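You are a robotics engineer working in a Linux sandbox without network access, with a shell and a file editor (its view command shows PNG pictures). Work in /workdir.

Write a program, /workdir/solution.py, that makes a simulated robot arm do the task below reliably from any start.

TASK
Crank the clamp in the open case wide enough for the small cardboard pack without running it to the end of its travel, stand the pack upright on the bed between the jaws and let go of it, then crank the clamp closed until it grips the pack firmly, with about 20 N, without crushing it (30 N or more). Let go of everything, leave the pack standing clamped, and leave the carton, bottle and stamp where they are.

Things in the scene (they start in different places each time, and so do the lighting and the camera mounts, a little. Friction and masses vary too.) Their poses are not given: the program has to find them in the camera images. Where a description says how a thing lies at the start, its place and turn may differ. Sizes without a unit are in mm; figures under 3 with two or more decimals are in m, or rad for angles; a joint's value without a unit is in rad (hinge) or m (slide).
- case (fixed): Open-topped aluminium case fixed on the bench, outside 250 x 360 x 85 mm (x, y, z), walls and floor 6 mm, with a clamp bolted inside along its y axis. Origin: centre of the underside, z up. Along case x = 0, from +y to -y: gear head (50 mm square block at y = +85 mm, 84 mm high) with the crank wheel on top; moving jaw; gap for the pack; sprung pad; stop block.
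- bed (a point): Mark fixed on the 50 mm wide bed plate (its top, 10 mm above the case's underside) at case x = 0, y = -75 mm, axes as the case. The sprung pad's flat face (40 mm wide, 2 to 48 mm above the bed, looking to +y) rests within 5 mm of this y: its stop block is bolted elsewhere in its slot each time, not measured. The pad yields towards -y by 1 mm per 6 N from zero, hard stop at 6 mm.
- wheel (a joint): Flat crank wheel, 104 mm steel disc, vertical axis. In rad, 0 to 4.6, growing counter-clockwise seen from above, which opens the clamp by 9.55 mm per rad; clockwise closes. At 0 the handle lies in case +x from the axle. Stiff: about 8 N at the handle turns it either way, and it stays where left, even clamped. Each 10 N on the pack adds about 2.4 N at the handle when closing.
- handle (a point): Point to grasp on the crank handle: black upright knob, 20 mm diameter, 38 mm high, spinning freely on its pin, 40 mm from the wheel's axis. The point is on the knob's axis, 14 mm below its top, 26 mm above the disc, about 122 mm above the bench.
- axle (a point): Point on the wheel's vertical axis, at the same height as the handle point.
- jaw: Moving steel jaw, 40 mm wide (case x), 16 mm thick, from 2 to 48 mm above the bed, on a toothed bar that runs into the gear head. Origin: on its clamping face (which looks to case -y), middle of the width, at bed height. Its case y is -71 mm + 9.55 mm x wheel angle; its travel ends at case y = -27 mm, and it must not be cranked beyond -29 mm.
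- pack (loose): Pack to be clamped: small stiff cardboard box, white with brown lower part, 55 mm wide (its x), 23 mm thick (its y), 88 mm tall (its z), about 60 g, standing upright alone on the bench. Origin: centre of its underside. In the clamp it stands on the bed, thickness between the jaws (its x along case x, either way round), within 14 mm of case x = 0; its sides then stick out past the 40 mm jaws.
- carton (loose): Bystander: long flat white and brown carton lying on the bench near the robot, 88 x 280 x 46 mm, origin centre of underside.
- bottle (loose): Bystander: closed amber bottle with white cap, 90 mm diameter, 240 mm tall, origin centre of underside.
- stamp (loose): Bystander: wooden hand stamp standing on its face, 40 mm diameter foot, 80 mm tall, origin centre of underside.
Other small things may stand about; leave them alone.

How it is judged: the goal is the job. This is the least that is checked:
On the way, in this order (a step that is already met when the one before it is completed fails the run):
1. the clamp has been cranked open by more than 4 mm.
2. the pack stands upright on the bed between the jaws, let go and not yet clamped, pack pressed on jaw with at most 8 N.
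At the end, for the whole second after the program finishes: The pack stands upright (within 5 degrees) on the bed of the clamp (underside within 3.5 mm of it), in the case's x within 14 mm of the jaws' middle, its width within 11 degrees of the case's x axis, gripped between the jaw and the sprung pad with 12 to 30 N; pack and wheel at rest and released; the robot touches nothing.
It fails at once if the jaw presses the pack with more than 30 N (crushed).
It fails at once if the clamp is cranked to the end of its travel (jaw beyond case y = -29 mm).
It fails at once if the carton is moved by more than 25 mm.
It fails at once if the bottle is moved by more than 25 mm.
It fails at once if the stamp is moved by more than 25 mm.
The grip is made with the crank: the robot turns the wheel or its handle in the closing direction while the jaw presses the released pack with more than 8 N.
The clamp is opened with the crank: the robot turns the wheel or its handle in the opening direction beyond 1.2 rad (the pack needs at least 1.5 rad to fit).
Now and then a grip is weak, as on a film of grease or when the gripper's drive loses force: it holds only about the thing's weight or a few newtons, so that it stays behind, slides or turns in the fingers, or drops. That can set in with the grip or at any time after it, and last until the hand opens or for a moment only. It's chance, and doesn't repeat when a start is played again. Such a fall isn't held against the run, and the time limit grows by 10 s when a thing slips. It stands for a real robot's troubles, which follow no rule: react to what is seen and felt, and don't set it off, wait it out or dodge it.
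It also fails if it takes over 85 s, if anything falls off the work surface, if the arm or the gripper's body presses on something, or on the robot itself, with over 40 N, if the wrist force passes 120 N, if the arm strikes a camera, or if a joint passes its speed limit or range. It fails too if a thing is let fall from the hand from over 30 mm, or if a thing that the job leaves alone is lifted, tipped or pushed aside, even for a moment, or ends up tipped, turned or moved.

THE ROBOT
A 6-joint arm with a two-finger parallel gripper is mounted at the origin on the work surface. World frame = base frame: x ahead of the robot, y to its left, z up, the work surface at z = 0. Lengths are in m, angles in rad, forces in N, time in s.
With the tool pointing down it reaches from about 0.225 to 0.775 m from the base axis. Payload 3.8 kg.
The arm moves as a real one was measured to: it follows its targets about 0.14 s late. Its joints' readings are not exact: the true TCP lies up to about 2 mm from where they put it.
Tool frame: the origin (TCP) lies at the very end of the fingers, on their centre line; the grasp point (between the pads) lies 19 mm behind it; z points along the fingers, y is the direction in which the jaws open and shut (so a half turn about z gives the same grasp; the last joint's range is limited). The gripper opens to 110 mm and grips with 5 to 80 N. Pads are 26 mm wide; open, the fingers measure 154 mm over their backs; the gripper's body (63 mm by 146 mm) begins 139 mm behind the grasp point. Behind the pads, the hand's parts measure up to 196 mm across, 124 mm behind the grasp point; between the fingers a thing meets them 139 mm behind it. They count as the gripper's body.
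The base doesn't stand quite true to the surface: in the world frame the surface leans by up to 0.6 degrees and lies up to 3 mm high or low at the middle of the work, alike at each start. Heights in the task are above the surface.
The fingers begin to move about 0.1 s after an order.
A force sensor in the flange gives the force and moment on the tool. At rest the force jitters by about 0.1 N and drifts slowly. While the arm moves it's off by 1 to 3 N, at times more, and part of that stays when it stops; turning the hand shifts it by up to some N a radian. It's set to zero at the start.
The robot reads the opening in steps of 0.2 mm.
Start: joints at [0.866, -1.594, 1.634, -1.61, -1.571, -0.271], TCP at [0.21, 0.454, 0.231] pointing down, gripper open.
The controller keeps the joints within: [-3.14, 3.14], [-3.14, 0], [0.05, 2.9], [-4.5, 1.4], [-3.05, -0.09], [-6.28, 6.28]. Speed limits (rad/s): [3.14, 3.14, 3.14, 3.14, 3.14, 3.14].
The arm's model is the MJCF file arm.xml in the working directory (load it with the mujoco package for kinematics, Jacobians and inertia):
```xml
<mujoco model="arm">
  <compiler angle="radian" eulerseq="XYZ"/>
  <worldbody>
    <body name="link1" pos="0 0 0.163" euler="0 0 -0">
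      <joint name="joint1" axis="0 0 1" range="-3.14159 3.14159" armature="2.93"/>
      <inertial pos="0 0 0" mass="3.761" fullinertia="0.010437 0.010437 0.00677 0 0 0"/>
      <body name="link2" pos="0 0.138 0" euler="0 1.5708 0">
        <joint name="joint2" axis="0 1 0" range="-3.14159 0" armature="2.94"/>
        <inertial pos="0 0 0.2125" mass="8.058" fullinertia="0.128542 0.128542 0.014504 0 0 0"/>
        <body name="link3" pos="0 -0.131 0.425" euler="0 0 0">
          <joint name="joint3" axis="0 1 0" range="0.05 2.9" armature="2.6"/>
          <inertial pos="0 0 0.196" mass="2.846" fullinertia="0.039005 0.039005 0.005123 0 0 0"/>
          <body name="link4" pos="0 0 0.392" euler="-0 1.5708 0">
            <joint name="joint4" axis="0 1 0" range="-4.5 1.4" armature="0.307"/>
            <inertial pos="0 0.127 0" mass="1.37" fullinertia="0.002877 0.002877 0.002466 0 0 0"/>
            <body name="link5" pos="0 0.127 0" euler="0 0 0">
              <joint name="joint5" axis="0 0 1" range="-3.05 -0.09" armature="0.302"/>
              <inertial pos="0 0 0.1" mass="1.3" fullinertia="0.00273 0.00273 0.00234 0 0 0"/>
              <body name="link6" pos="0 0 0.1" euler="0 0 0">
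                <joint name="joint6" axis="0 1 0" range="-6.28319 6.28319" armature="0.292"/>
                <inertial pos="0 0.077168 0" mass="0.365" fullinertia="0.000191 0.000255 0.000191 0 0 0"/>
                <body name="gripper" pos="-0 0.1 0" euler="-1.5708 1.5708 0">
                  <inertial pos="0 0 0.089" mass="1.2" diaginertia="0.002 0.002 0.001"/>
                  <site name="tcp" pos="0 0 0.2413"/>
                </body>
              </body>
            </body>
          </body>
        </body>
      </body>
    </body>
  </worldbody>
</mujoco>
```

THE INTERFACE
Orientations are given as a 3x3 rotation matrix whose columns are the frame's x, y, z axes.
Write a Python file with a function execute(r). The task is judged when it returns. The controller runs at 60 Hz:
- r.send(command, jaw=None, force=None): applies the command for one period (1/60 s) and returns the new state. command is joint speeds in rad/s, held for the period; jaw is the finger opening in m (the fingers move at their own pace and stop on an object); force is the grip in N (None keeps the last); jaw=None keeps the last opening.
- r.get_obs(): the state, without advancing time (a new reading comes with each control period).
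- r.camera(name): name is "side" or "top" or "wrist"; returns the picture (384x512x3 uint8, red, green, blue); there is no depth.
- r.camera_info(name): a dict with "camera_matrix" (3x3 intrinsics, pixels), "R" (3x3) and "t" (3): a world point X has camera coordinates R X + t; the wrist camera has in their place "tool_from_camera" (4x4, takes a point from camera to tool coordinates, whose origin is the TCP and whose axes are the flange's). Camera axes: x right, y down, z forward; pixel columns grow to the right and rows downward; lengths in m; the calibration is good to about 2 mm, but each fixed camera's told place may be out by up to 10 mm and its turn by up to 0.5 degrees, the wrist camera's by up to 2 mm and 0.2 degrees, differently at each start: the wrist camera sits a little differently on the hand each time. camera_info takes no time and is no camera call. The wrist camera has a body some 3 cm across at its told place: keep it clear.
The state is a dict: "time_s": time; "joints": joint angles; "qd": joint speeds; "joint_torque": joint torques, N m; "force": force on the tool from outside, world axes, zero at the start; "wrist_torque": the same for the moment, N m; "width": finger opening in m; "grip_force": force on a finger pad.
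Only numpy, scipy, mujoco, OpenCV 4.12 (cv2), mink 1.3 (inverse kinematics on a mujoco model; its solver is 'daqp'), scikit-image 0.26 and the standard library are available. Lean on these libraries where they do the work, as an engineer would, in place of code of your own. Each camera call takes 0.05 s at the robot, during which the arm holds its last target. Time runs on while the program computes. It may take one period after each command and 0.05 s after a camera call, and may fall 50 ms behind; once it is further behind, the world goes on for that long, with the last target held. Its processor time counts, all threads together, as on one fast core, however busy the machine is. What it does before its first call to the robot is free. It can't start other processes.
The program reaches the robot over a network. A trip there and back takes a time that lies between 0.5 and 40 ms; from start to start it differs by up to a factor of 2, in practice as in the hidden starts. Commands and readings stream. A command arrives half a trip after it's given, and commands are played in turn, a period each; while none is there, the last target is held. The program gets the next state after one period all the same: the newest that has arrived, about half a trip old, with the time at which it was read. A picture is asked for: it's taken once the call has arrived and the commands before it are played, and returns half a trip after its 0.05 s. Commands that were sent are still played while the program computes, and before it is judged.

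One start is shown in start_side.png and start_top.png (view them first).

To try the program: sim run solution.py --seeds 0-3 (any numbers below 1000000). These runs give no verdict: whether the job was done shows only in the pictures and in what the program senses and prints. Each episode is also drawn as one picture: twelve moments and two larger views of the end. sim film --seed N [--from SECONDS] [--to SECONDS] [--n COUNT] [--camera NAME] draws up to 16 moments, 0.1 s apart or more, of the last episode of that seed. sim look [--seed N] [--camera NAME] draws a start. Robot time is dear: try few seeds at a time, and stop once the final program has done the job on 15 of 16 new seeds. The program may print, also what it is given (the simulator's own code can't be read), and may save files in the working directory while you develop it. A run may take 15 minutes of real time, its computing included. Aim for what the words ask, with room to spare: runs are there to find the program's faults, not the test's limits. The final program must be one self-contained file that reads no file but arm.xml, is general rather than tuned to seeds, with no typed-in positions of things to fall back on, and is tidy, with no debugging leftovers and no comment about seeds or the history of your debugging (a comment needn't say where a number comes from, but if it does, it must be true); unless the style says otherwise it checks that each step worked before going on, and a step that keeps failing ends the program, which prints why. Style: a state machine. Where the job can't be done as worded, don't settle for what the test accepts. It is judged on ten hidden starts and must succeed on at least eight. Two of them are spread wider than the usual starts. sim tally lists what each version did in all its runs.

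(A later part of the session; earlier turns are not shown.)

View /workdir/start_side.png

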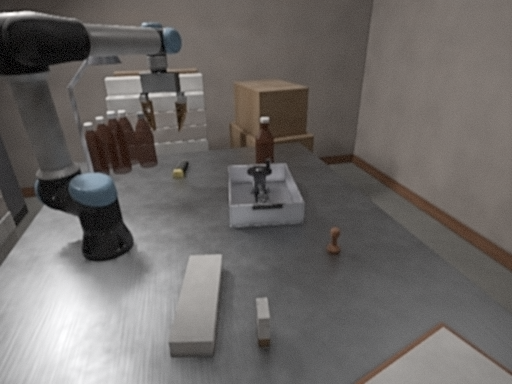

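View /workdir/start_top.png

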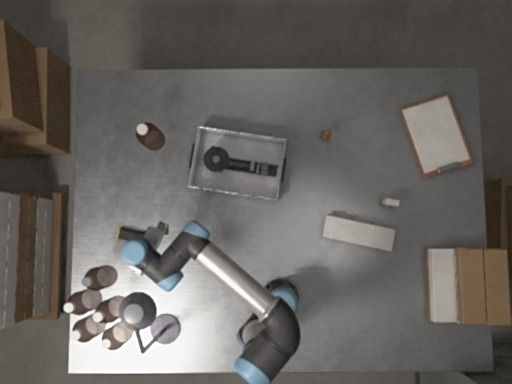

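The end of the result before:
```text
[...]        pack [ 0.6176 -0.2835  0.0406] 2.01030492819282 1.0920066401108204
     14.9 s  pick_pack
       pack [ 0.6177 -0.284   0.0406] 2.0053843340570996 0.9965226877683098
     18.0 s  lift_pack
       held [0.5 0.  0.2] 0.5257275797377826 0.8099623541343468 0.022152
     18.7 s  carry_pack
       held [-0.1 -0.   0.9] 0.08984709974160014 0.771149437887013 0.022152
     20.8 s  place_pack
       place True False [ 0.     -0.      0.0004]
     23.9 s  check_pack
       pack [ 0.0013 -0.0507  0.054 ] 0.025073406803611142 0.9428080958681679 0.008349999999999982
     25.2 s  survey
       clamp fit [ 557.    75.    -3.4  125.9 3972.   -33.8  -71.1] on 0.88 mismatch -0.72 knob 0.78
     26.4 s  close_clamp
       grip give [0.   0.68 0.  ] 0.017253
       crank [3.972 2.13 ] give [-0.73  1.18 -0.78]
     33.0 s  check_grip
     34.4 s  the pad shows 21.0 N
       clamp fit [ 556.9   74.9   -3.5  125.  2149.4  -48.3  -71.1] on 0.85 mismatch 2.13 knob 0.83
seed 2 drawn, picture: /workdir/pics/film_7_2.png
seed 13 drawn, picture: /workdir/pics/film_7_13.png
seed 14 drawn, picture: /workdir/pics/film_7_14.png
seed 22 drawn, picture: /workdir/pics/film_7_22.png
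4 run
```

```bash
cd /workdir; python dev/pad.py 2 13 14 22; cp dev/v.png dev/v2.png; python - <<'E'
import sys; sys.path.insert(0,'dev')
from show import *
ims=[]
for s in (2,13,14,22):
    D=load(s); vs=[v for v in D['views'] if v[0]=='survey'][:3]+[v for v in D['views'] if v[0]=='check_grip'][1:2]
    ims+=[v[1][0][:260,:,::-1] for v in vs]
sheet(ims,4)
for s,t0,t1 in ((14,27,32),(14,36,42),(13,28,33)):
    C=np.array(load(s)['crank']); C[:,5:]*=1e3; print(s); print(C[(C[:,0]>t0)&(C[:,0]<t1)][::10].round(3).tolist().__repr__().replace('],','\n'))
E
```

View /workdir/dev/v.png

View /workdir/dev/v2.png

```text
14
[[28.967, 3.544, 3.544, 0.184, -1.745, 0.0, 1.867, 0.0
 [29.133, 3.498, 3.541, 2.862, -1.38, 0.021, 1.942, -0.082
 [29.3, 3.369, 3.501, 9.626, -1.704, 0.047, 2.034, -0.048
 [29.467, 3.174, 3.359, 9.526, 0.292, 0.057, 2.085, -0.034
 [29.633, 2.974, 3.165, 9.239, 0.301, 0.057, 2.073, -0.13
 [29.8, 2.774, 2.964, 7.988, 0.155, 0.059, 2.063, -0.221
 [29.967, 2.574, 2.763, 8.639, -0.032, 0.062, 2.055, -0.309
 [30.133, 2.374, 2.561, 8.171, -0.463, 0.056, 2.063, -0.377
 [30.3, 2.174, 2.36, 8.397, -0.664, 0.029, 2.089, -0.447
 [30.467, 1.982, 2.159, 8.369, -1.604, -0.002, 2.109, -0.531
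 [30.633, 1.848, 1.982, 8.163, -2.408, -0.093, 2.145, -0.616
 [30.8, 1.764, 1.863, 9.55, -2.321, -0.21, 2.173, -0.708
 [30.967, 1.712, 1.788, 10.925, -1.497, -0.301, 2.185, -0.824
 [31.133, 1.681, 1.743, 11.595, -1.263, -0.381, 2.191, -0.945
 [31.3, 1.662, 1.716, 11.808, -1.304, -0.456, 2.194, -1.026
 [31.467, 1.651, 1.699, 12.077, -1.305, -0.524, 2.195, -1.071
 [31.633, 1.651, 1.692, 11.97, -0.872, -0.575, 2.196, -1.115]]
14
[[39.592, 1.717, 1.716, -0.019, -0.943, -0.0, 0.088, 0.0
 [39.758, 1.681, 1.713, 3.415, -1.023, -0.048, 0.094, -0.118
 [39.925, 1.638, 1.698, 11.712, -0.304, -0.089, 0.099, -0.401
 [40.092, 1.603, 1.662, 12.494, -0.212, -0.098, 0.099, -0.668
 [40.258, 1.58, 1.634, 12.62, 0.139, -0.108, 0.1, -0.857
 [40.425, 1.564, 1.615, 12.63, 0.372, -0.095, 0.1, -0.995
 [40.592, 1.557, 1.602, 12.746, 0.162, -0.076, 0.099, -1.092
 [40.758, 1.557, 1.599, 12.683, 0.118, -0.074, 0.099, -1.162]]
13
[[29.717, 3.897, 3.898, 0.433, -0.545, -0.0, 0.58, -0.0
 [29.883, 3.851, 3.894, 2.952, -0.788, 0.004, 0.598, -0.019
 [30.05, 3.722, 3.856, 9.381, -0.365, 0.016, 0.645, 0.068
 [30.217, 3.527, 3.717, 9.371, 1.226, 0.014, 0.631, 0.124
 [30.383, 3.327, 3.525, 9.218, 0.454, 0.015, 0.576, 0.055
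 [30.55, 3.127, 3.324, 9.613, 0.075, 0.018, 0.562, -0.012
 [30.717, 2.927, 3.123, 9.795, -0.757, 0.011, 0.578, -0.097
 [30.883, 2.727, 2.922, 8.777, -0.616, -0.013, 0.613, -0.171
 [31.05, 2.527, 2.722, 9.257, -1.362, -0.056, 0.652, -0.232
 [31.217, 2.341, 2.522, 8.852, -1.945, -0.135, 0.701, -0.284
 [31.383, 2.213, 2.349, 9.567, -1.581, -0.229, 0.737, -0.344
 [31.55, 2.135, 2.233, 11.216, -1.735, -0.315, 0.755, -0.476
 [31.717, 2.088, 2.163, 11.955, -2.455, -0.43, 0.769, -0.604
 [31.883, 2.06, 2.121, 12.753, -1.978, -0.537, 0.776, -0.711
 [32.05, 2.043, 2.097, 12.468, -1.779, -0.617, 0.779, -0.808
 [32.217, 2.036, 2.082, 13.127, -1.601, -0.695, 0.779, -0.875
 [32.383, 2.036, 2.079, 12.806, -1.2, -0.761, 0.78, -0.92]]
```

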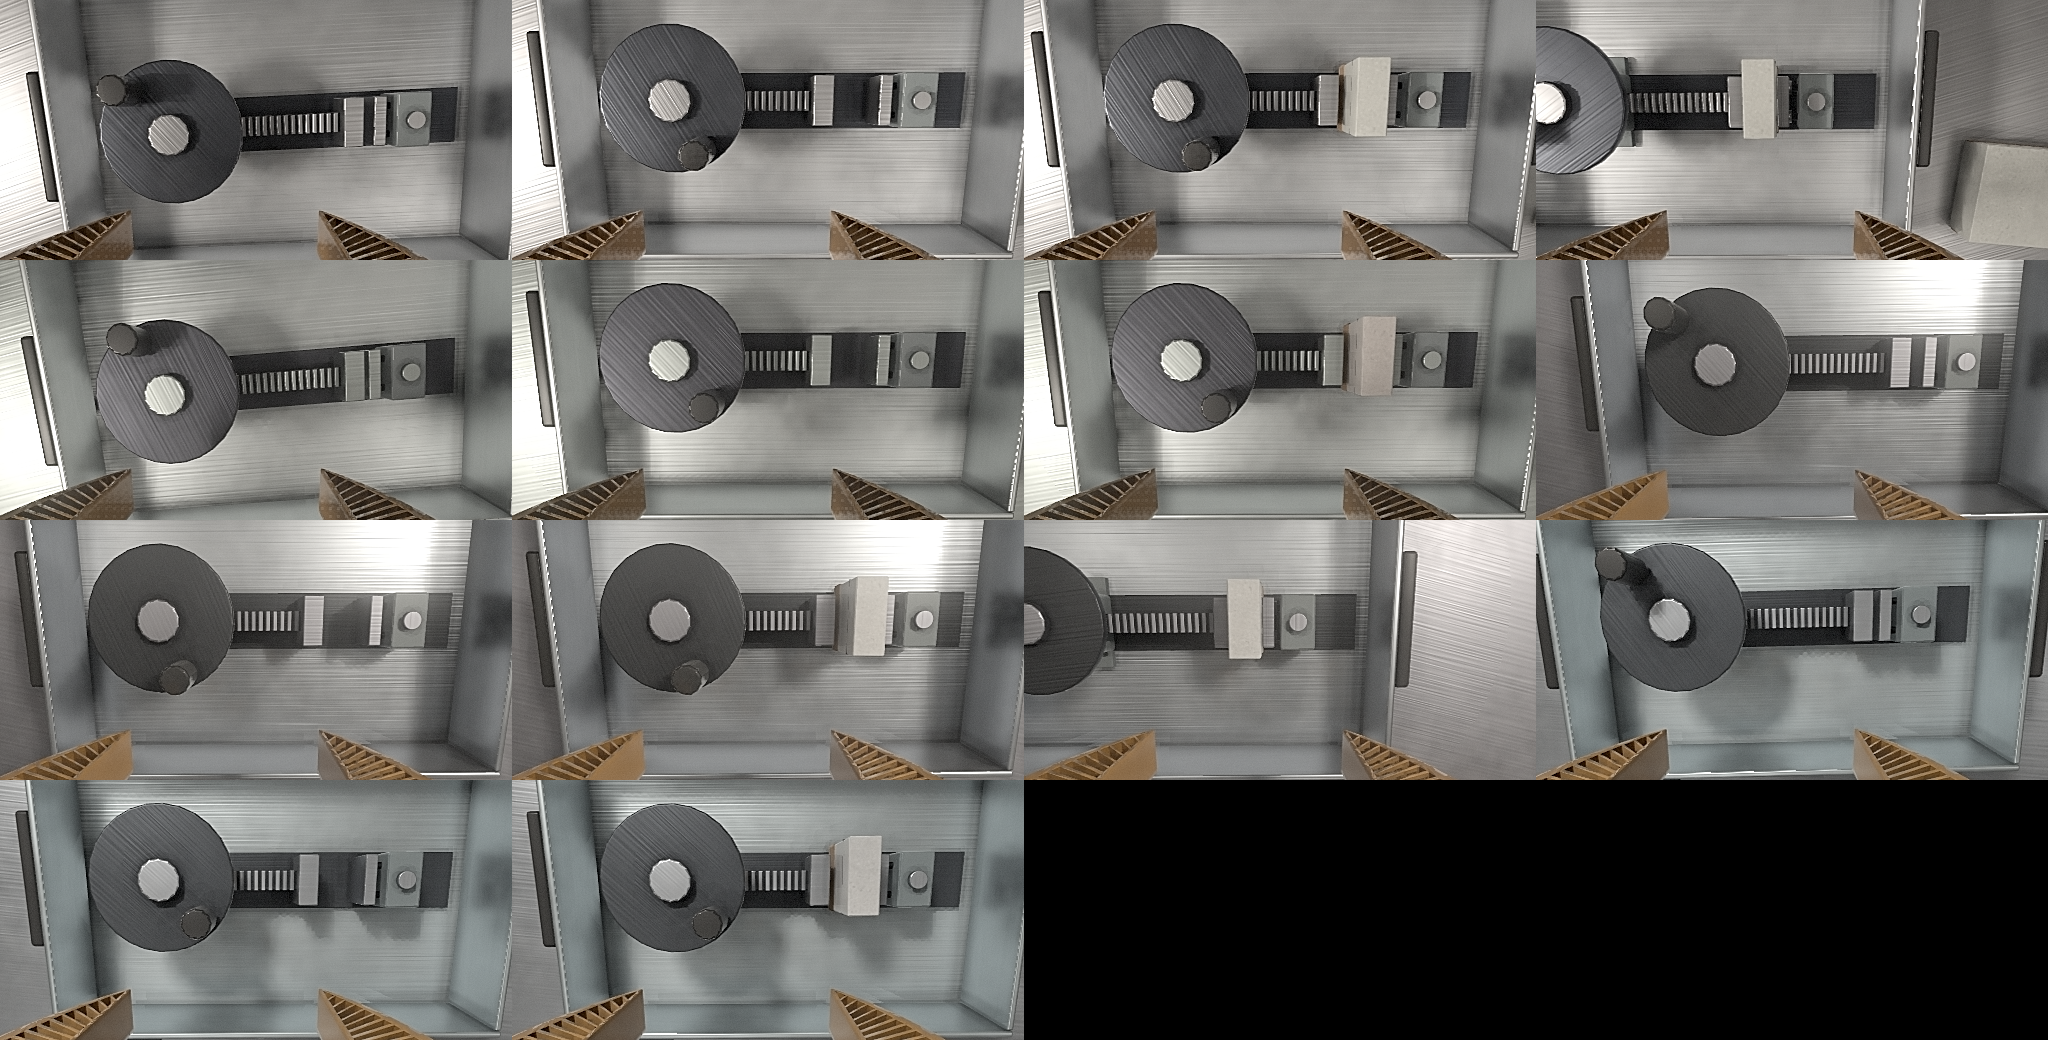

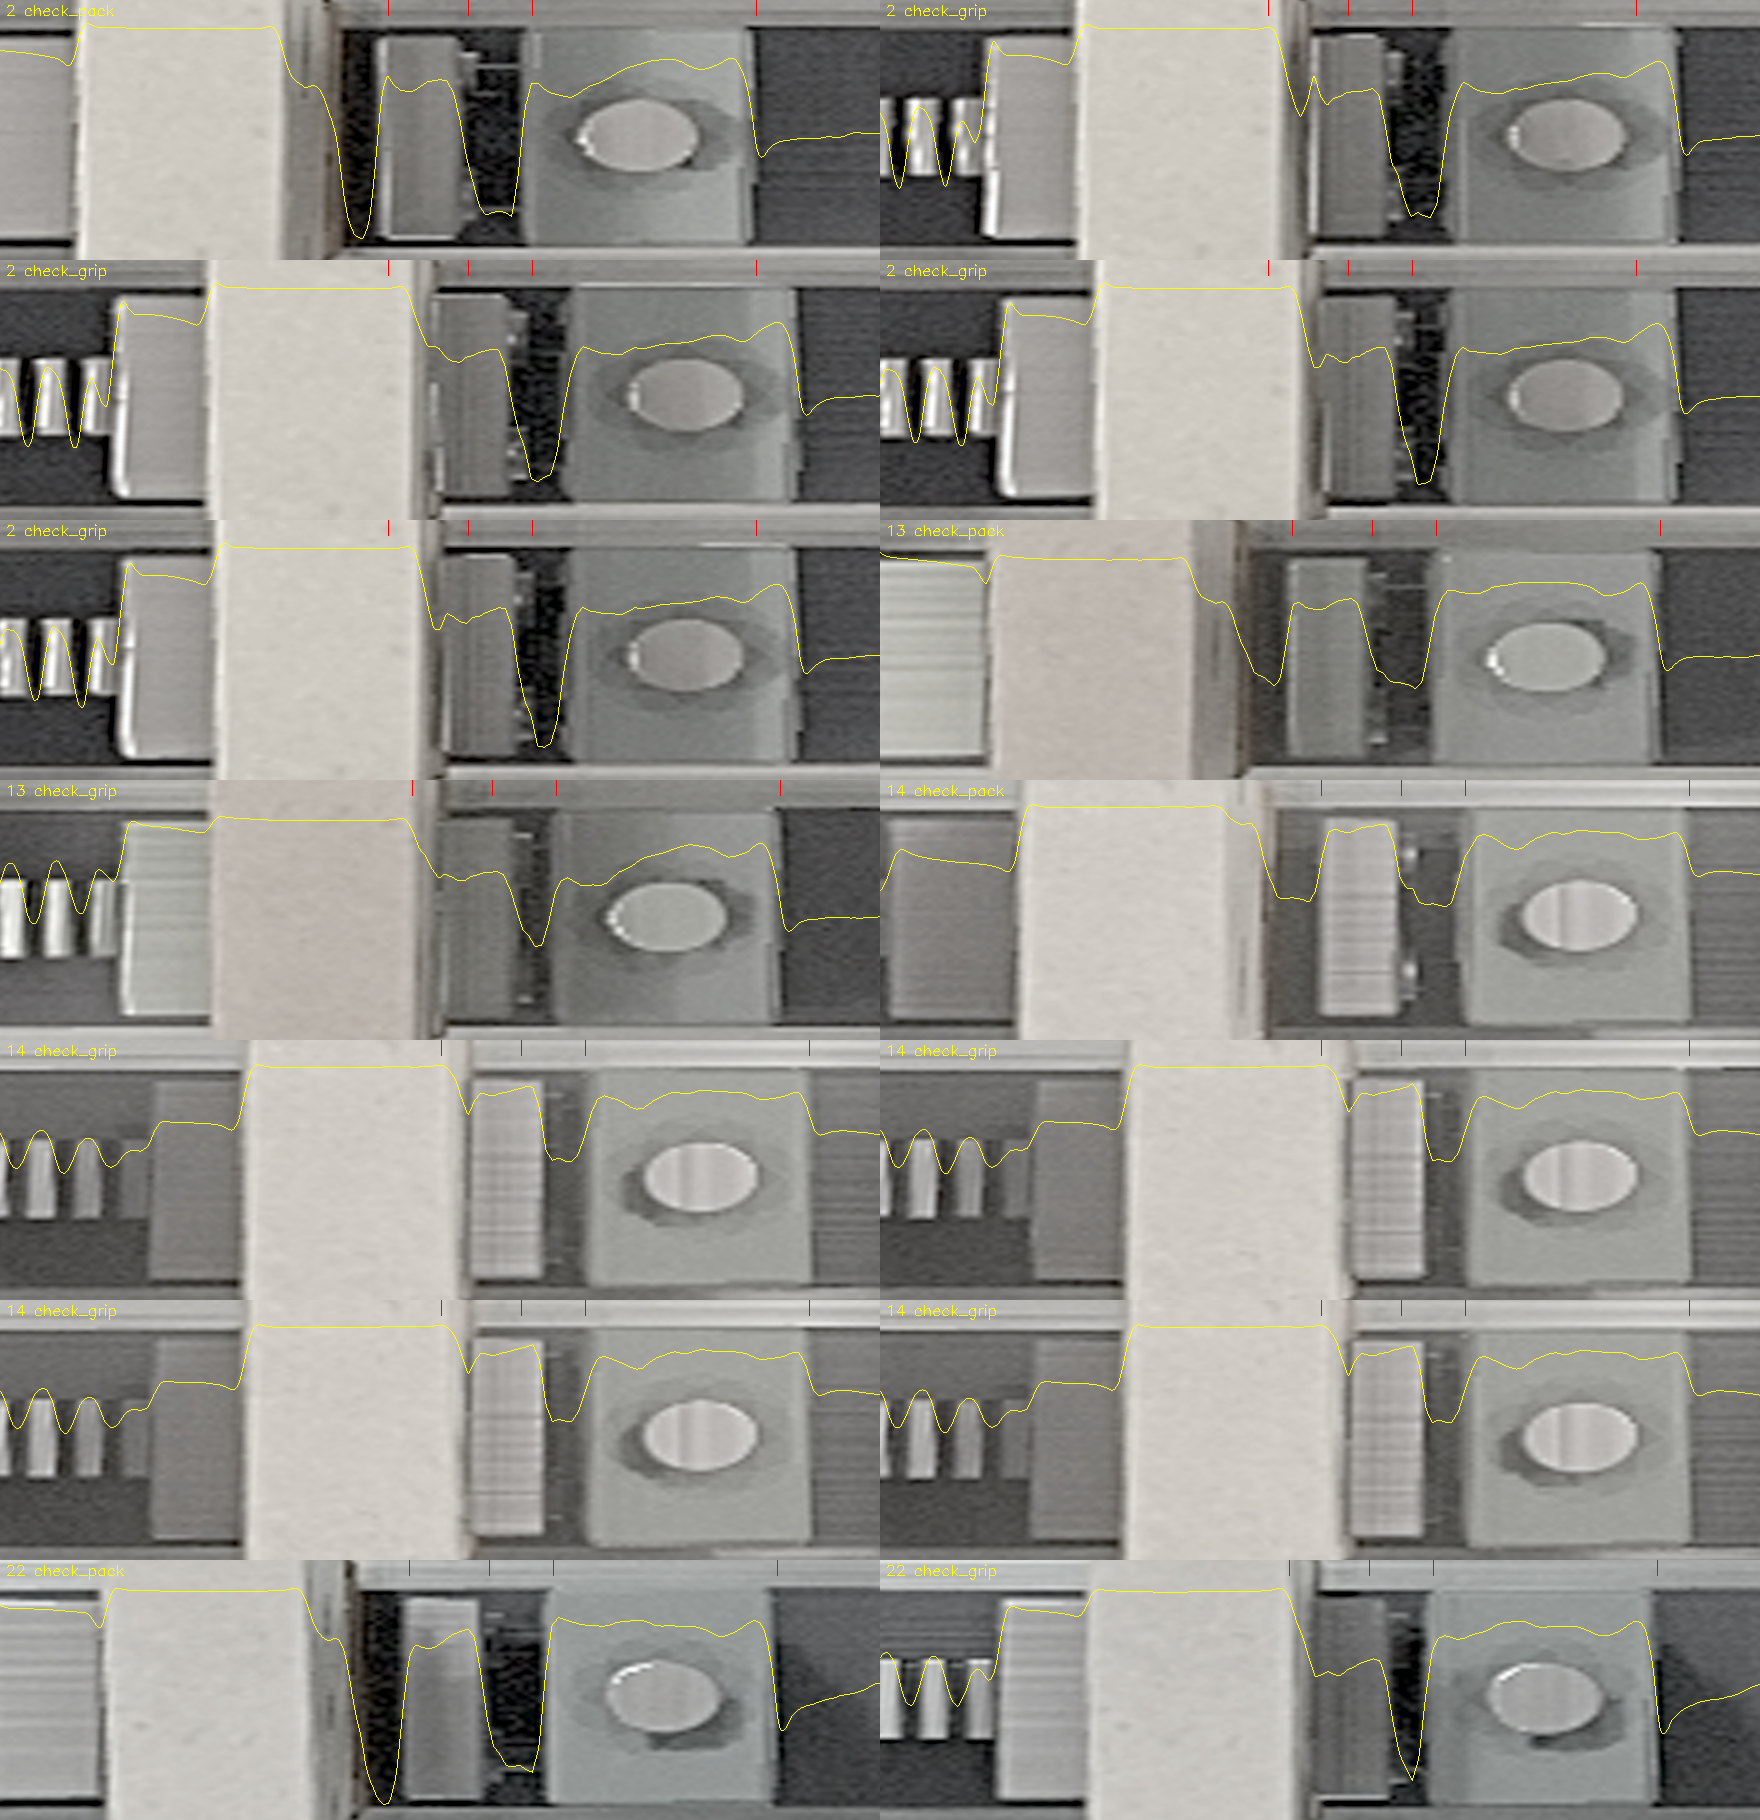

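```bash
cd /workdir; cp solution.py dev/v1.py; python - <<'E'
s=open('solution.py').read()
def rep(a,b,new):
    global s
    i=s.index(a); j=s.index(b,i); s=s[:i]+new+s[j:]
def sub(a,b):
    global s
    assert a in s,a
    s=s.replace(a,b)
rep("# Robot\n","class StepFailed",'''# Robot
DT = 1 / 60
UP = np.array([0.0, 0.0, 1.0])
REACH = (0.22, 0.80)
MAX_JOINT_SPEED = 2.5
FULL_OPEN = 0.11
SETTLE = 0.35
ADMITTANCE = 3e-4           # m/s per N
FINGER_FLEX = 7e-5          # m per N

# Case and clamp, in the case's frame
CASE = np.array([0.25, 0.36, 0.085])
WALL = 0.006
BED_Z, BED_HALF, BED_END = 0.010, 0.025, -0.164
AXLE = np.array([0.0, 0.085, 0.0])
DISC_R, DISC_Z, DISC_THICK = 0.052, 0.096, 0.003
HUB_R, HUB_Z = 0.0147, 0.105
CRANK_R, KNOB_R, KNOB_TOP = 0.040, 0.010, 0.136
JAW_HALF, JAW_TOP, JAW_THICK = 0.020, 0.058, 0.016
JAW_AT_ZERO, PITCH = -0.071, 0.00955
PAD_Y, PAD_THICK, PAD_STIFFNESS = -0.075, 0.010, 6000.0
BLOCK_SETBACK, BLOCK_LENGTH = 0.018, 0.028
FORCE_PER_RAD = PAD_STIFFNESS * PITCH
LEVERAGE = CRANK_R / PITCH

# Pack
PACK = np.array([0.055, 0.023, 0.088])
BAND_Z = 0.0145             # middle of the brown part
PACK_SEEN = 0.65            # least score that counts as a sighting

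# Plan
TARGET_FORCE, FORCE_TOLERANCE, GUARD_FORCE = 20.0, 3.0, 26.0
SIDE_ROOM = 0.007
WIDEST_ANGLE = 4.05
TRAVEL_Z, SEARCH_Z, LOOK_Z, CLOSE_LOOK_Z = 0.28, 0.24, 0.16, 0.125
LOOK_SKEW = 0.17            # keeps the clamp's edges off the pixel grid
KNOB_GRIP_Z, KNOB_GRIP_FORCE = 0.109, 30.0
PACK_GRIP_DEPTH, PACK_GRIP_FORCE = 0.032, 18.0
FINGER_ROOM = 0.018         # opening beyond a thing's size on the way in and out
_crank = []  # DEV


''')
sub('''    def covers(self, points, margin=0.0):
        return (np.abs(self.local(points)[..., :2]) < CASE[:2] / 2 + margin).all(-1)
''','''    def covers(self, points, margin=0.0):
        return (np.abs(self.local(points)[..., :2]) < CASE[:2] / 2 + margin).all(-1)

    def seat(self):
        """Where the pack's foot belongs while the clamp is open."""
        return self.world([0, (self.jaw + self.pad) / 2, BED_Z])

    def ground(self, points):
        """Height of the bench, the case's floor or the bed under `points`."""
        on_bed = np.abs(self.local(points)[..., 0]) < BED_HALF
        return self.origin[2] + self.covers(points) * np.where(on_bed, BED_Z, WALL)

    def clearance(self, points):
        """The least distance from `points` to the bench, the case and the clamp."""
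        x, y, z = CASE * [0.5, 0.5, 1]
        solids = [((0, 9), (-9, 9), 0), ((0, x), (-y, y), WALL), ((x - WALL, x), (-y, y), z),
                  ((0, x), (y - WALL, y), z), ((0, x), (-y, WALL - y), z),
                  ((0, 0.06), (y, y + 0.02), 0.07), ((0, 0.06), (-y - 0.02, -y), 0.07),
                  ((0, BED_HALF), (BED_END, AXLE[1]), BED_Z), ((0, 0.008), (self.jaw, AXLE[1]), 0.045),
                  ((0, JAW_HALF), (self.jaw, self.jaw + JAW_THICK), JAW_TOP),
                  ((0, 0.022), (self.pad - BLOCK_SETBACK - BLOCK_LENGTH, self.pad), JAW_TOP),
                  ((0, DISC_R), (AXLE[1] - DISC_R, AXLE[1] + DISC_R), KNOB_TOP)]
        low = np.array([(xs[0], ys[0], -9) for xs, ys, _ in solids])
        high = np.array([(xs[1], ys[1], top) for xs, ys, top in solids])
        local = self.local(points).reshape(-1, 1, 3)
        local[..., 0] = np.abs(local[..., 0])
        return np.linalg.norm(local - np.clip(local, low, high), axis=-1).min()
''')
sub('''    disc = np.tanh((outer - inner) / 0.2).mean(0) * (np.abs''','''    disc = gaussian_filter(np.tanh((outer - inner) / 0.2).mean(0), 1) * (np.abs''')
sub("import gaussian_filter1d, maximum_filter","import gaussian_filter, maximum_filter"); sub("gaussian_filter1d(","gaussian_filter(")
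rep("def measure_clamp","    rise = rise_along_clamp(view, clamp)\n",'''def placed_edges(pose, parts):
    """World segments and polarities of `parts` for a pose (x, y, z, yaw) of the case."""
    return (Clamp(pose[:3], pose[3]).world(np.concatenate([edges for edges, _ in parts])),
            np.concatenate([np.full(len(edges), polarity) for edges, polarity in parts]))


def fit_case(view, guess):
    """The case's pose from a wrist view; None if the edges do not fit."""
    frame = frame_edges(guess, view.eye)
    pose, on_edge = fit_edges(view, lambda x: placed_edges(x, frame), [*guess.origin, guess.yaw],
                              POSE_SLACK, (8, 4, 2))
    print(f"   case fit {np.round(pose*1e3,1)} on {on_edge.mean():.2f}")  # DEV
    return replace(guess, origin=pose[:3], yaw=pose[3]) if on_edge.mean() > 0.62 else None


def measure_clamp(view, guess, empty):
    """Wheel angle, jaw and, if the clamp is empty, pad from a wrist view; None if they do not fit."""
    clamp = fit_case(view, guess)
    if clamp is None:
        return None
''')
rep("    jaw_score = slab(","def measure_spring",'''    jaw_score = slab(jaws, jaws + JAW_THICK) if empty else -2 * np.tanh(rise(jaws + JAW_THICK) / 0.3)
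    k = np.argmax(3 * knob_score + maximum_filter(jaw_score, 25))
    jaw = jaws[np.argmax(jaw_score - 9 * (np.abs(angles - angles[k]) > 0.2))]
    pad = guess.pad
    if empty:
        pads = np.arange(PAD_Y - 0.007, min(PAD_Y + 0.007, jaw + 0.001), 0.0001)
        block = pads - BLOCK_SETBACK
        pad = pads[np.argmax(slab(pads - PAD_THICK, pads) + 0.5 * slab(block - BLOCK_LENGTH, block))]
    frame = frame_edges(clamp, view.eye)

    def model(x):
        knob = ring(AXLE + CRANK_R * radial(x[4]) + KNOB_TOP * UP, KNOB_R, 12)
        slabs = [top_edge(x[5] + JAW_THICK, 1)]
        if empty:
            slabs += [top_edge(x[5], -1), top_edge(x[6], 1), top_edge(x[6] - PAD_THICK, -1)]
        return placed_edges(x, frame + [(knob, 0), (np.concatenate(slabs), -1)])

    x, on_edge = fit_edges(view, model, [*clamp.origin, clamp.yaw, angles[k], jaw, pad],
                           POSE_SLACK + [0.05, 0.002, 0.002], (2, 1.5))
    mismatch = x[5] - JAW_AT_ZERO - PITCH * x[4]
    print(f"   clamp fit {np.round(x*1e3,1)} on {on_edge.mean():.2f} mismatch {mismatch*1e3:.2f} knob {knob_score[k]:.2f}")  # DEV
    return Clamp(x[:3], *x[3:]) if on_edge.mean() > 0.62 and abs(mismatch) < 0.0025 else None


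''')
rep("def slab_edges","def rise_along",'''def top_edge(y, side):
    """A long top edge of the jaw or of the pad, on its +y or -y side."""
    return pieces([[s * side * 0.9 * JAW_HALF, y, JAW_TOP] for s in (1, -1)], 5)


''')
sub("@dataclass\nclass Clamp:","POSE_SLACK = [0.005, 0.005, 0.004, 0.03]\n\n\n@dataclass\nclass Clamp:")
sub("np.mean(BAND), 0.042","BAND_Z, 0.042")
sub('''def spot_packs(top, side, clamp):
    """Likely places of the standing pack in the fixed cameras' pictures, best first."""''','''def spot_packs(top, side, clamp, hand):
    """Likely places of the standing pack, away from the case and the hand, best first."""''')
sub("~clamp.covers(cells, 0.015)\n","~clamp.covers(cells, 0.015) & (np.linalg.norm((cells - hand)[..., :2], axis=-1) > 0.2)\n")
sub("peaks(both.max(0), 3, 11)","peaks(both.max(0), 4, 11)")
rep("def find_held_pack","# ---------------------------------------------------------------- the arm",'''def find_fallen_pack(view, clamp, centre, half):
    """The pack in any resting pose: standing, lying, or leaning on something."""
    def trials(cells, tips):
        for tip, roll in tips:
            tipped = turn([0, 1, 0], np.radians(tip)) @ turn(UP, np.radians(roll))
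            height = np.abs(tipped[2]) @ PACK / 2
            centres = cells + (clamp.ground(cells) + height)[:, None] * UP
            for yaw in np.arange(24 if tip % 180 else 12) * np.pi / 12:
                yield centres, turn(UP, yaw) @ tipped

    level = [(0, 0), (90, 0), (90, 90)]
    leaning = list(itertools.product((15, 40, 65, 115), (0, 90))) + [(90, 45), (90, -45), (180, 0)]
    cells = grid(at_height(centre, 0), half, 0.007)
    slopes = view.slopes(2.5)
    score = np.max([pack_scores(view, slopes, *trial) for trial in trials(cells.reshape(-1, 3), level)], 0)
    near = np.vstack([grid(cells[cell], 0.024, 0.004).reshape(-1, 3)
                      for cell in peaks(score.reshape(cells.shape[:2]), 2, 11)])
    flat = search_pack(view, trials(near, level), np.eye(3)[:2], [UP])
    tilted = search_pack(view, trials(near, level + leaning), np.eye(3), np.eye(3), keep=10)
    print("   fallen", [(p.centre.round(4), np.degrees(p.lean).round(1), round(p.score, 2)) for p in (flat, tilted)])  # DEV
    return tilted if tilted.score > flat.score + 0.08 else flat


def find_held_pack(view, expected, tcp, R):
    """The pack between the fingers, where it may have slid or turned."""
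    across, normal, along = R.T
    shifts = np.array([a * across + b * along for a in np.arange(-0.015, 0.0151, 0.003)
                       for b in np.arange(-0.006, 0.0301, 0.003)])
    pivot = tcp - along * PACK_GRIP_DEPTH / 2
    turns = [turn(normal, angle) for angle in np.radians(np.arange(-30, 31, 5))]
    trials = [(pivot + T @ (expected.centre - pivot) + shifts, T @ expected.R) for T in turns]
    return search_pack(view, trials, [across, along], [normal], keep=3)


''')
sub('''def ease(u):''','''def finger_points(width):
    """Points on both fingers and their carriers, in the tool's frame."""
    return np.array([[x, side * (width / 2 + y), -back] for back in np.arange(0, 0.151, 0.006)
                     for x in np.linspace(-1, 1, 3) * (0.012 + 0.04 * back)
                     for y in (0, 0.002 + 0.33 * back) for side in (-1, 1)])


def ease(u):''')
rep("        finger = np.array([[x, self.width","        return View(rgb",'''        points = finger_points(self.width)
        fingers = [points[side * points[:, 1] > 0] @ R.T + p for side in (-1, 1)]
''')
sub('''            cv2.fillConvexPoly(self.clear, cv2.convexHull(self.project(solid).astype(np.int32)), 0)
''','''            outline = cv2.convexHull(self.project(solid).astype(np.int32))
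            cv2.fillConvexPoly(self.clear, outline, 0)
            cv2.polylines(self.clear, [outline], True, 0, 5)
''')
sub('''self.command, self.measured = mink.Configuration(model), mink.Configuration(model)''','''self.command, self.measured, self.trial = (mink.Configuration(model) for _ in range(3))''')
rep("    def step(self, p, R):","        self.command.integrate_inplace",'''    def speeds_towards(self, configuration, p, R):
        self.task.set_target(mink.SE3.from_rotation_and_translation(mink.SO3.from_matrix(R), p))
        return mink.solve_ik(configuration, [self.task], DT, "daqp", damping=1e-6, limits=self.limits)

    def can_reach(self, p, R):
        """Whether the pose is in reach, with the wrist high and the camera clear of the forearm."""
        self.trial.update(self.command.q)
        for _ in range(40):
            speeds = self.speeds_towards(self.trial, p, R)
            self.trial.integrate_inplace(speeds, DT / max(1.0, np.abs(speeds).max() * DT / 0.2))
        elbow, forearm_end, wrist = (self.trial.data.body(f"link{i}").xpos for i in (3, 4, 5))
        camera = p + R @ self.mount[:3, 3]
        apart = np.linalg.norm(np.linspace(elbow, forearm_end, 20) - camera, axis=1).min()
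        return (np.linalg.norm(self.task.compute_error(self.trial)) < 1e-3 and self.trial.q[2] > 0.35
                and min(forearm_end[2], wrist[2]) > 0.16 and apart > 0.1)

    def hand_points(self, width):
        """Points on the fingers, the gripper's body and the camera, in the tool's frame."""
        body = list(itertools.product((-0.032, 0.032), np.linspace(-0.085, 0.085, 7), np.arange(-0.14, -0.25, -0.02)))
        return np.vstack([finger_points(width), body, self.mount[:3, 3] + 0.025 * CORNERS])

    def step(self, p, R):
        self.p, self.R = p, R
        speeds = self.speeds_towards(self.command, p, R)
        speeds /= max(1.0, np.abs(speeds).max() / MAX_JOINT_SPEED)
''')
sub('''        times = np.maximum(1.875''','''        if abs(spin[2]) > 0.5 and abs(self.command.q[5] - spin[2]) > 5.3:
            spin *= 1 - 2 * np.pi / np.linalg.norm(spin)    # the other way round, for the last joint's range
        times = np.maximum(1.875''')
sub('''stop=lambda: (rest - self.state["force"]) @ direction > limit)''','''
                         stop=lambda: (rest - self.state["force"]) @ direction > limit or (stop and stop()))''')
sub("speed=speed, \n","speed=speed,\n")
sub("def feel(self, point, speed, limit):","def feel(self, point, speed, limit, stop=None):")
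rep("# ---------------------------------------------------------------- the job","def execute",'''# ---------------------------------------------------------------- grasping the pack

@dataclass
class Grasp:
    p: np.ndarray
    R: np.ndarray
    size: float             # of the pack between the fingers
    seat_yaw: float         # of the pack once it is in the clamp


def seated_tool_pose(clamp, held, yaw):
    """The tool pose that stands a pack, held at `held` in the tool's frame, in the clamp."""
    R = turn(UP, yaw) @ held.R.T
    return clamp.seat() + PACK[2] / 2 * UP - R @ held.centre, R


def plan_grasp(arm, clamp, pack):
    """A grasp that can both take the pack as it rests and stand it in the clamp, or None.

    A standing pack is taken from above by its thickness; a fallen one with the hand slanted."""
    options = []
    for axis, side, slant, flip in itertools.product((1, 0), (1, -1), np.radians(np.arange(-60, 61, 10)), (0, np.pi)):
        jaws = side * pack.R[:, axis]
        approach = turn(jaws, slant) @ -pack.R[:, 2]
        R = np.column_stack([np.cross(jaws, approach), jaws, approach])
        p = pack.top - (PACK_GRIP_DEPTH - 0.012 * abs(np.sin(slant))) * pack.R[:, 2]
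        grasp = Grasp(p, R, PACK[axis], clamp.yaw + flip)
        seated = seated_tool_pose(clamp, pack.seen_from(p, R), grasp.seat_yaw)
        tilt = np.arccos(np.clip(-approach[2], -1, 1))
        turning = Rotation.from_matrix([R @ arm.R.T, seated[1] @ R.T]).magnitude().sum()
        if tilt < np.radians(62):
            options.append((slant ** 2 + tilt ** 2 + 0.3 * (axis == 0) + 0.03 * turning, grasp, seated))
    for _, grasp, seated in sorted(options, key=lambda option: option[0]):
        hand = arm.hand_points(grasp.size + FINGER_ROOM)
        way_in = [(grasp.p - back * grasp.R[:, 2], grasp.R) for back in (0, 0.02, 0.04, 0.06)]
        if (all(clamp.clearance(hand @ R.T + p) > 0.002 for p, R in way_in + [seated])
                and all(arm.can_reach(p, R) for p, R in (way_in[0], way_in[-1], seated))):
            return grasp
    return None


# ---------------------------------------------------------------- the job

class Job:
    """The state machine: each state is a method that returns the next state."""

    MAX_FAILURES = 4

    def __init__(self, robot):
        self.robot = robot
        self.arm = Arm(robot)
        self.clamp = None
        self.give = np.zeros(3)     # where the hand feels the crank, from where the camera sees it
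        self.drag = None            # force at the knob that turns the unloaded wheel
        self.touch_angle = None     # wheel angle at which the jaws meet the pack
        self.spring_at_rest = None
        self.felt_force = None      # on the pack, as felt at the knob
        self.places = []            # where the pack may be, likeliest first
        self.pack = None
        self.grasp = None
        self.held = None            # the pack's pose in the tool's frame
        self.placed = False

    def run(self):
        state, failures = self.find_things, Counter()
        while state:
            self.say(state.__name__)
            try:
                state = state()
            except StepFailed as failure:
                self.say(f"{state.__name__} failed: {failure}")
                failures[state.__name__] += 1
                if failure.retry is None or failures[state.__name__] >= self.MAX_FAILURES:
                    self.say(f"giving up: {failure}")
                    return
                state = failure.retry

    def say(self, text):
        print(f"{self.arm.state['time_s']:5.1f} s  {text}")

    # ---- helpers

    def go_above(self, point, R):
        """Rise clear of the knob, then go to `point`."""
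        arm = self.arm
        rise = [at_height(arm.p, LOOK_Z)] if arm.p[2] < LOOK_Z - 0.01 else []
        arm.move(*rise, point, R=R)

    def look_pose(self, spot, z):
        """Tool pose with the camera above `spot` (case x, y) and the hand on the robot's side."""
        outward = radial(self.clamp.yaw) @ self.clamp.origin > 0
        R = tool_down(self.clamp.yaw + np.pi * outward + LOOK_SKEW)
        return self.arm.eye_over(self.clamp.world([*spot, 0]), R, z), R

    def look_at_wheel(self):
        self.arm.opening = FULL_OPEN
        self.go_above(*self.look_pose(WHEEL_SPOT, LOOK_Z))
        return self.arm.look()

    def look_at_pad(self):
        """Look straight down into the spring's gap; returns that gap and the pack in the clamp."""
        arm, clamp = self.arm, self.clamp
        point, R = self.look_pose((0, clamp.pad - 0.015), CLOSE_LOOK_Z)
        arm.opening = FULL_OPEN
        arm.move(at_height(point, max(arm.p[2], CLOSE_LOOK_Z)), point, R=R)
        view = arm.look()
        pack = find_standing_pack(view, clamp.seat() + PACK[2] / 2 * UP, 0.018)
        print("   in clamp", clamp.local(pack.centre).round(4), round(np.sin(heading(pack.R[:, 0]) - clamp.yaw), 3), round(pack.score, 2), round(measure_spring(view, clamp), 5))  # DEV
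        return measure_spring(view, clamp), pack

    def stands_in_clamp(self, pack):
        x, y, z = self.clamp.local(pack.foot) - self.clamp.local(self.clamp.seat())
        square = abs(pack.R[:, 0] @ radial(self.clamp.yaw)) > np.cos(np.radians(12))
        return (pack.score > PACK_SEEN and square and pack.lean < np.radians(5)
                and abs(x) < 0.010 and abs(y) < SIDE_ROOM + 0.003 and abs(z) < 0.008)

    def look_at_held_pack(self):
        """The pack's pose in the tool's frame, or None if it is not seen in the fingers."""
        view = self.arm.look()
        p, R = self.arm.pose()
        pack = find_held_pack(view, Pack(p + R @ self.held.centre, R @ self.held.R), p, R).seen_from(p, R)
        print("   held", ((pack.centre - self.held.centre) * 1e3).round(1), np.degrees(Rotation.from_matrix(pack.R @ self.held.R.T).magnitude()).round(1), round(pack.score, 2), self.arm.width)  # DEV
        return pack if pack.score > 0.5 and not self.pack_lost() else None

    def pack_lost(self):
        return self.arm.width < self.grasp.size - 0.006

    def grip_is_weak(self):
        return self.arm.state["grip_force"] < 0.5 * self.arm.grip

    def withdraw(self):
        """Open the fingers a little, back off along them and stand the hand up."""
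        arm = self.arm
        arm.set_fingers(self.grasp.size + FINGER_ROOM)
        back = arm.p - 0.05 * arm.R[:, 2]
        arm.move(back, at_height(back, max(back[2] + 0.01, CLOSE_LOOK_Z)))
        if arm.R[2, 2] > -0.99:
            arm.move(at_height(arm.p, LOOK_Z + 0.02), R=upright(arm.R))

    def dropped(self, start):
        """The failure for a pack that fell on the way from `start`."""
        self.places = [self.arm.pose()[0], start, self.clamp.seat()]
        return StepFailed("the pack fell from the fingers", self.search_pack)

    def grip_knob(self, target):
        """Take hold of the knob, yielding sideways to it; returns the force reading without load."""
        arm, clamp = self.arm, self.clamp
        knob = clamp.knob(clamp.angle, KNOB_GRIP_Z)
        arm.opening = 2 * KNOB_R + FINGER_ROOM + 0.004
        # At the target a pad pushes the knob squarely, so that it cannot lag by sliding.
        self.go_above(at_height(knob + self.give, LOOK_Z - 0.005), arm.facing(clamp.yaw + target))
        arm.hold(0.1)
        if not arm.feel(knob + self.give, 0.15, 10.0):
            self.give = np.zeros(3)
            raise StepFailed("the fingers met something above the knob", self.survey)
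        rest = arm.hold(0.35)
        arm.opening, arm.grip = 0.0, KNOB_GRIP_FORCE
        for _ in range(round(0.8 / DT)):
            self.give = self.give + ADMITTANCE * DT * ((arm.state["force"] - rest) @ arm.R[:, 1]) * arm.R[:, 1]
            arm.step(knob + self.give, arm.R)
        print("   grip give", np.round(self.give @ arm.R * 1e3, 2), arm.width)  # DEV
        return rest

    def crank(self, target, most_effort):
        """Turn the wheel to `target`, or until it takes `most_effort` at the knob, and let go.

        Returns the force at the knob that the last bit of turning took."""
        arm, clamp = self.arm, self.clamp
        rest = self.grip_knob(target)
        give, angle, sense = self.give, clamp.angle, np.sign(target - clamp.angle)
        rate = effort = idle = arrived = 0.0
        trouble = None
        while arrived < 0.15 and not trouble:
            spoke = clamp.local(arm.pose()[0] - give) - AXLE
            reached = angle + (heading(spoke) - angle + np.pi) % (2 * np.pi) - np.pi
            outward = radial(clamp.yaw + reached)
            backward = sense * np.cross(outward, UP)
            force = arm.state["force"] - rest
            effort += 0.2 * (force @ backward - effort)
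            give = give + ADMITTANCE * DT * ((force @ outward) * outward + force[2] * UP)
            left = sense * (target - reached) + FINGER_FLEX * effort / CRANK_R
            going = left > 0.008 and effort < most_effort and not arrived
            rate = min(rate + 3.0 * DT, 1.2, 2.0 * left + 0.04) if going else 0.0
            arrived += DT * (not going)
            angle += sense * rate * DT
            idle = idle + DT if effort < 3.0 or self.grip_is_weak() else 0.0
            _crank.append((arm.state["time_s"], angle, reached, effort, force @ outward, *(give @ arm.R)))  # DEV
            if not KNOB_R < arm.width < 2.5 * KNOB_R or idle > 0.6:
                trouble = "the knob slipped in the fingers"
            elif np.linalg.norm(force) > 35 or np.linalg.norm(give) > 0.008 or abs(angle - reached) > 0.4:
                trouble = "the hand strays from the crank's circle"
            arm.step(clamp.knob(angle, KNOB_GRIP_Z) + give, arm.R)
        loaded = arm.hold(0.1)
        if trouble:
            arm.move(arm.pose()[0])
        arm.set_fingers(max(arm.width, 2 * KNOB_R) + FINGER_ROOM)
        last_effort = (loaded - arm.hold(0.2)) @ backward
        print("   crank", np.round([clamp.angle, target, left], 3), "give", np.round(give @ arm.R * 1e3, 2), "effort", round(effort, 2), round(last_effort, 2))  # DEV
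        arm.move(at_height(arm.p, LOOK_Z - 0.005))
        if trouble:
            raise StepFailed(trouble, self.survey)
        self.give = give * [1, 1, 0]
        return last_effort

    # ---- states

    def find_things(self):
        """Find the case and the pack roughly with the fixed cameras."""
        arm = self.arm
        top, side = View.fixed(self.robot, "top"), View.fixed(self.robot, "side")
        self.clamp, score = spot_case(top, np.zeros(3), REACH[1], 0.005, np.radians(np.arange(0, 360, 2)), True)
        if score < 0.55:
            raise StepFailed("the case is not in the top picture", self.find_things)
        self.places = spot_packs(top, side, self.clamp, arm.p)
        print("   case", self.clamp.origin.round(3), round(score, 2), [(p.centre.round(3)[:2], round(float(p.score), 2)) for p in self.places])  # DEV
        point, R = self.look_pose(WHEEL_SPOT, LOOK_Z + 0.03)
        arm.move(at_height(arm.p, TRAVEL_Z), at_height(point, TRAVEL_Z), point, R=R, speed=0.6)
        return self.locate_case

    def locate_case(self):
        """Correct the wrist camera's mount by the finger tips, and find the case with it."""
        arm = self.arm
        arm.move(self.look_pose(WHEEL_SPOT, LOOK_Z + 0.03)[0])
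        view = arm.look()
        offset = finger_offset(view, *arm.pose(), arm.width)
        print("   finger offset", round(offset, 5))  # DEV
        arm.mount[1, 3] -= offset
        yaws = self.clamp.yaw + np.radians(np.arange(-10, 10.1, 0.5))
        self.clamp, _ = spot_case(view, self.clamp.world(AXLE), 0.04, 0.002, yaws, False)
        clamp = fit_case(view, self.clamp)
        if clamp is None:
            raise StepFailed("the clamp is not under the hand", self.locate_case)
        self.clamp = clamp
        return self.survey

    def survey(self):
        """Measure the wheel and the jaws, and decide what comes next."""
        clamp = measure_clamp(self.look_at_wheel(), self.clamp, not self.placed)
        if clamp is None:
            raise StepFailed("the clamp could not be measured", self.locate_case)
        self.clamp = clamp
        if self.placed:
            return self.check_grip
        room = clamp.jaw - clamp.pad - PACK[1]
        touch = clamp.angle - room / PITCH
        self.touch_angle = touch if self.touch_angle is None else (self.touch_angle + touch) / 2
        self.say(f"wheel at {clamp.angle:.2f} rad, the jaws will meet the pack at {touch:.3f} rad")
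        return self.locate_pack if room > 1.5 * SIDE_ROOM else self.open_clamp

    def open_clamp(self):
        target = min(self.touch_angle + 2 * SIDE_ROOM / PITCH, WIDEST_ANGLE)
        if target < self.clamp.angle + 0.05:
            raise StepFailed("the clamp does not open wide enough", None)
        before = self.clamp.angle
        self.drag = self.crank(target, 25.0)
        return self.survey

    def locate_pack(self):
        """Look for the standing pack at its likeliest place."""
        arm, guess = self.arm, self.places.pop(0)
        self.places.append(guess)
        arm.opening = FULL_OPEN
        self.go_above(at_height(guess.centre, 0.19), arm.facing(heading(guess.R[:, 0])))
        pack = find_standing_pack(arm.look(), at_height(guess.centre, self.clamp.origin[2] + PACK[2] / 2), 0.042)
        print("   pack", pack.centre.round(4), round(heading(pack.R[:, 0]), 3), round(pack.score, 2))  # DEV
        if pack.score < PACK_SEEN:
            raise StepFailed("no pack there", self.locate_pack)
        self.pack = pack
        return self.pick_pack

    def search_pack(self):
        """Look for the pack, however it rests, around the next place where it may have fallen."""
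        arm, place = self.arm, self.places.pop(0)
        self.places.append(place)
        arm.move(at_height(arm.p, max(arm.p[2], LOOK_Z) + 0.02))
        arm.opening = FULL_OPEN
        R = upright(arm.R)
        arm.move(at_height(place + 0.02 * R[:, 0], SEARCH_Z), R=R)
        pack = find_fallen_pack(arm.look(), self.clamp, place, 0.16)
        if pack.score > PACK_SEEN - 0.15:
            R = arm.facing(heading(pack.R[:, 2 if pack.lean > 0.5 else 0]) + 0.5)
            arm.move(at_height(pack.centre + 0.02 * R[:, 0], LOOK_Z), R=R)
            pack = find_fallen_pack(arm.look(), self.clamp, pack.centre, 0.028)
        if pack.score < PACK_SEEN:
            raise StepFailed("no pack there", self.search_pack)
        self.pack = pack
        return self.check_pack if self.stands_in_clamp(pack) else self.pick_pack

    def pick_pack(self):
        arm, pack = self.arm, self.pack
        grasp = self.grasp = plan_grasp(arm, self.clamp, pack)
        self.places = [pack.centre]
        if grasp is None:
            raise StepFailed("the pack lies where it cannot be taken and stood up", self.search_pack)
        print("   grasp", grasp.p.round(4), grasp.R[:, 2].round(2), grasp.size)  # DEV
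        arm.opening = grasp.size + FINGER_ROOM
        start = grasp.p - 0.055 * grasp.R[:, 2]
        arm.move(at_height(start, arm.p[2]), start, R=grasp.R)
        arm.hold(0.2)
        if not arm.feel(grasp.p, 0.15, 8.0):
            self.withdraw()
            raise StepFailed("the fingers met something beside the pack", self.search_pack)
        arm.hold(0.1)
        arm.set_fingers(0.0, PACK_GRIP_FORCE)
        if abs(arm.width - grasp.size) > 0.005:
            arm.set_fingers(arm.width + FINGER_ROOM)
            self.withdraw()
            raise StepFailed("the fingers did not close on the pack", self.search_pack)
        self.held = pack.seen_from(grasp.p, grasp.R)
        return self.lift_pack

    def lift_pack(self):
        """Lift the pack a little and see that it comes along."""
        arm = self.arm
        arm.move(self.grasp.p + 0.015 * UP)
        held = self.look_at_held_pack()
        slid = held and np.linalg.norm(held.centre - self.held.centre) > 0.008
        if slid or self.pack_lost() or self.grip_is_weak():
            arm.feel(self.grasp.p, 0.04, 4.0, self.pack_lost)
            self.withdraw()
            raise StepFailed("the pack slipped on lifting", self.search_pack)
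        return self.carry_pack

    def carry_pack(self):
        arm, clamp = self.arm, self.clamp
        start = arm.p
        seat, R = seated_tool_pose(clamp, self.held, self.grasp.seat_yaw)
        slanted = min(-arm.R[2, 2], -R[2, 2]) < 0.95
        way = np.linspace(start, seat, 20)
        near_wheel = np.linalg.norm(clamp.local(way)[:, :2] - AXLE[:2], axis=1).min() < DISC_R + 0.05
        z = seat[2] - BED_Z + (KNOB_TOP if near_wheel or slanted else CASE[2]) + 0.022
        if slanted:
            carried = (arm.move(at_height(start, z), stop=self.pack_lost)
                       and arm.move(at_height(seat, z), R=upright(R), stop=self.pack_lost)
                       and arm.move(at_height(seat, z - 0.04), R=R, stop=self.pack_lost))
        else:
            carried = arm.move(at_height(start, z), at_height(seat, z), R=R, stop=self.pack_lost)
        held = self.look_at_held_pack() if carried else None
        if self.pack_lost():
            raise self.dropped(start)
        if held and np.linalg.norm(held.centre - self.held.centre) > 0.004:
            self.held = held
        return self.place_pack

    def place_pack(self):
        arm = self.arm
        seat, R = seated_tool_pose(self.clamp, self.held, self.grasp.seat_yaw)
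        arm.move(at_height(seat, arm.p[2]), R=R)
        arm.feel(seat + 0.006 * UP, 0.2, 6.0, self.pack_lost)
        if not self.pack_lost():
            arm.feel(seat - 0.006 * UP, 0.02, 3.0, self.pack_lost)
        print("   place", (arm.p - seat).round(4))  # DEV
        if arm.p[2] - seat[2] > 0.025 and not self.pack_lost():
            raise StepFailed("the pack met something above the bed", self.carry_pack)
        self.withdraw()
        return self.check_pack

    def check_pack(self):
        self.spring_at_rest, pack = self.look_at_pad()
        if not self.stands_in_clamp(pack):
            self.places = [self.clamp.seat()]
            raise StepFailed("the pack does not stand between the jaws", self.search_pack)
        self.placed = True
        return self.close_clamp

    def close_clamp(self):
        target = self.touch_angle - TARGET_FORCE / FORCE_PER_RAD
        tightening = target < self.clamp.angle
        self.felt_force = None
        effort = self.crank(target, (self.drag or 8.0) + GUARD_FORCE / LEVERAGE)
        if tightening and self.drag:
            self.felt_force = (effort - self.drag) * LEVERAGE
        return self.survey

    def check_grip(self):
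        """Judge the force on the pack by the wheel's angle, the pad's yield and the feel of the crank."""
        spring, pack = self.look_at_pad()
        readings = {"wheel": max(0.0, FORCE_PER_RAD * (self.touch_angle - self.clamp.angle)),
                    "pad": PAD_STIFFNESS * (self.spring_at_rest - spring)}
        if self.felt_force is not None:
            readings["crank"] = self.felt_force
        force = np.median(list(readings.values()))
        self.say(f"grip {force:.1f} N (" + ", ".join(f"{name} {value:.1f}" for name, value in readings.items()) + ")")
        if not self.stands_in_clamp(pack):
            raise StepFailed("the pack no longer stands between the jaws", None)
        if abs(force - TARGET_FORCE) > FORCE_TOLERANCE:
            if force > 8.0:
                self.touch_angle = self.clamp.angle + force / FORCE_PER_RAD
            raise StepFailed("the grip is not yet right", self.close_clamp)
        self.say("done: the pack stands clamped")
        return None


''')
sub("        before = self.clamp.angle\n","")
sub("LOOK_SKEW = 0.17 ","WHEEL_SPOT = (0.014, 0.02)  # case x, y over which the camera sees the whole clamp\nLOOK_SKEW = 0.17 ")
sub('''def grid(centre''','''def upright(R):
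    """The tool pointing down, by the shortest turn from R."""
    return Rotation.align_vectors(-UP, R[:, 2])[0].as_matrix() @ R


def grid(centre''')
sub('''        return self.centre - self.R[:, 2] * PACK[2] / 2
''','''        return self.centre - self.R[:, 2] * PACK[2] / 2

    def seen_from(self, p, R):
        return Pack((self.centre - p) @ R, R.T @ self.R, self.score)
''')
open('solution.py','w').write(s)
E
cat > dev/t1.py <<'E'
import sys,time; sys.path.insert(0,'dev')
from show import *
import solution as S
for s in (0,2,13,14,22):
    D=load(s); V=[View(*v[1]) for v in D['views']]; print('seed',s)
    c,sc=spot_case(V[0],np.zeros(3),REACH[1],.005,np.radians(np.arange(0,360,2)),True); print(round(sc,2),[(p.centre[:2],round(float(p.score),2)) for p in spot_packs(V[0],V[1],c,np.array([.21,.454,.23]))])
    c,_=spot_case(V[2],c.world(AXLE),.04,.002,c.yaw+np.radians(np.arange(-10,10.1,.5)),False); print(c.origin*1e3,c.yaw); c=fit_case(V[2],c)
    n=0
    for v,W in zip(D['views'],V):
        if v[0]=='survey':
            c=measure_clamp(W,c,n<2) or c; n+=1
            if n>3: break
        if v[0]=='locate_pack':
            t=time.time(); p=find_fallen_pack(W,c,v[3][0],.16); print(time.time()-t)
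            class R_:
                get_obs=lambda s:D['obs'][900][0]
                camera_info=lambda s,n:D['infos'][n]
            t=time.time(); g=plan_grasp(Arm(R_()),c,p); print(g.p,g.R[:,2],g.size,time.time()-t)
            print('neg',[round(float(find_standing_pack(W,p.centre+d,.042).score),2) for d in ([.1,0,0],[-.1,0,0],[0,.1,0],[0,-.1,0])])
E
OMP_NUM_THREADS=1 python dev/t1.py
```

```text
seed 0
0.87 [(array([ 0.63, -0.18]), 1.96), (array([ 0.51, -0.61]), 1.17), (array([ 0.76, -0.22]), 1.16), (array([ 0.52, -0.09]), 1.03)]
[594.48 106.31   0.  ] -0.32724923474893663
   case fit [ 593.7  106.7   -2.6 -319.5] on 0.92
   case fit [ 593.4  106.    -2.6 -320.1] on 0.89
   clamp fit [ 593.4  106.    -2.4 -320.1  816.5  -63.9  -71.8] on 0.91 mismatch -0.72 knob 0.91
   case fit [ 593.4  105.9   -2.8 -322.2] on 0.87
   clamp fit [ 593.5  105.9   -2.8 -321.9 3806.1  -35.5  -72.1] on 0.87 mismatch -0.86 knob 0.94
   fallen [(array([ 0.63, -0.18,  0.02]), np.float64(90.0), np.float64(1.06)), (array([ 0.62, -0.18,  0.04]), np.float64(66.1), np.float64(1.08))]
2.5008437633514404
Traceback (most recent call last):
  File "/workdir/dev/t1.py", line 18, in <module>
    t=time.time(); g=plan_grasp(Arm(R_()),c,p); print(g.p,g.R[:,2],g.size,time.time()-t)
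                                                      ^^^
AttributeError: 'NoneType' object has no attribute 'p'
```

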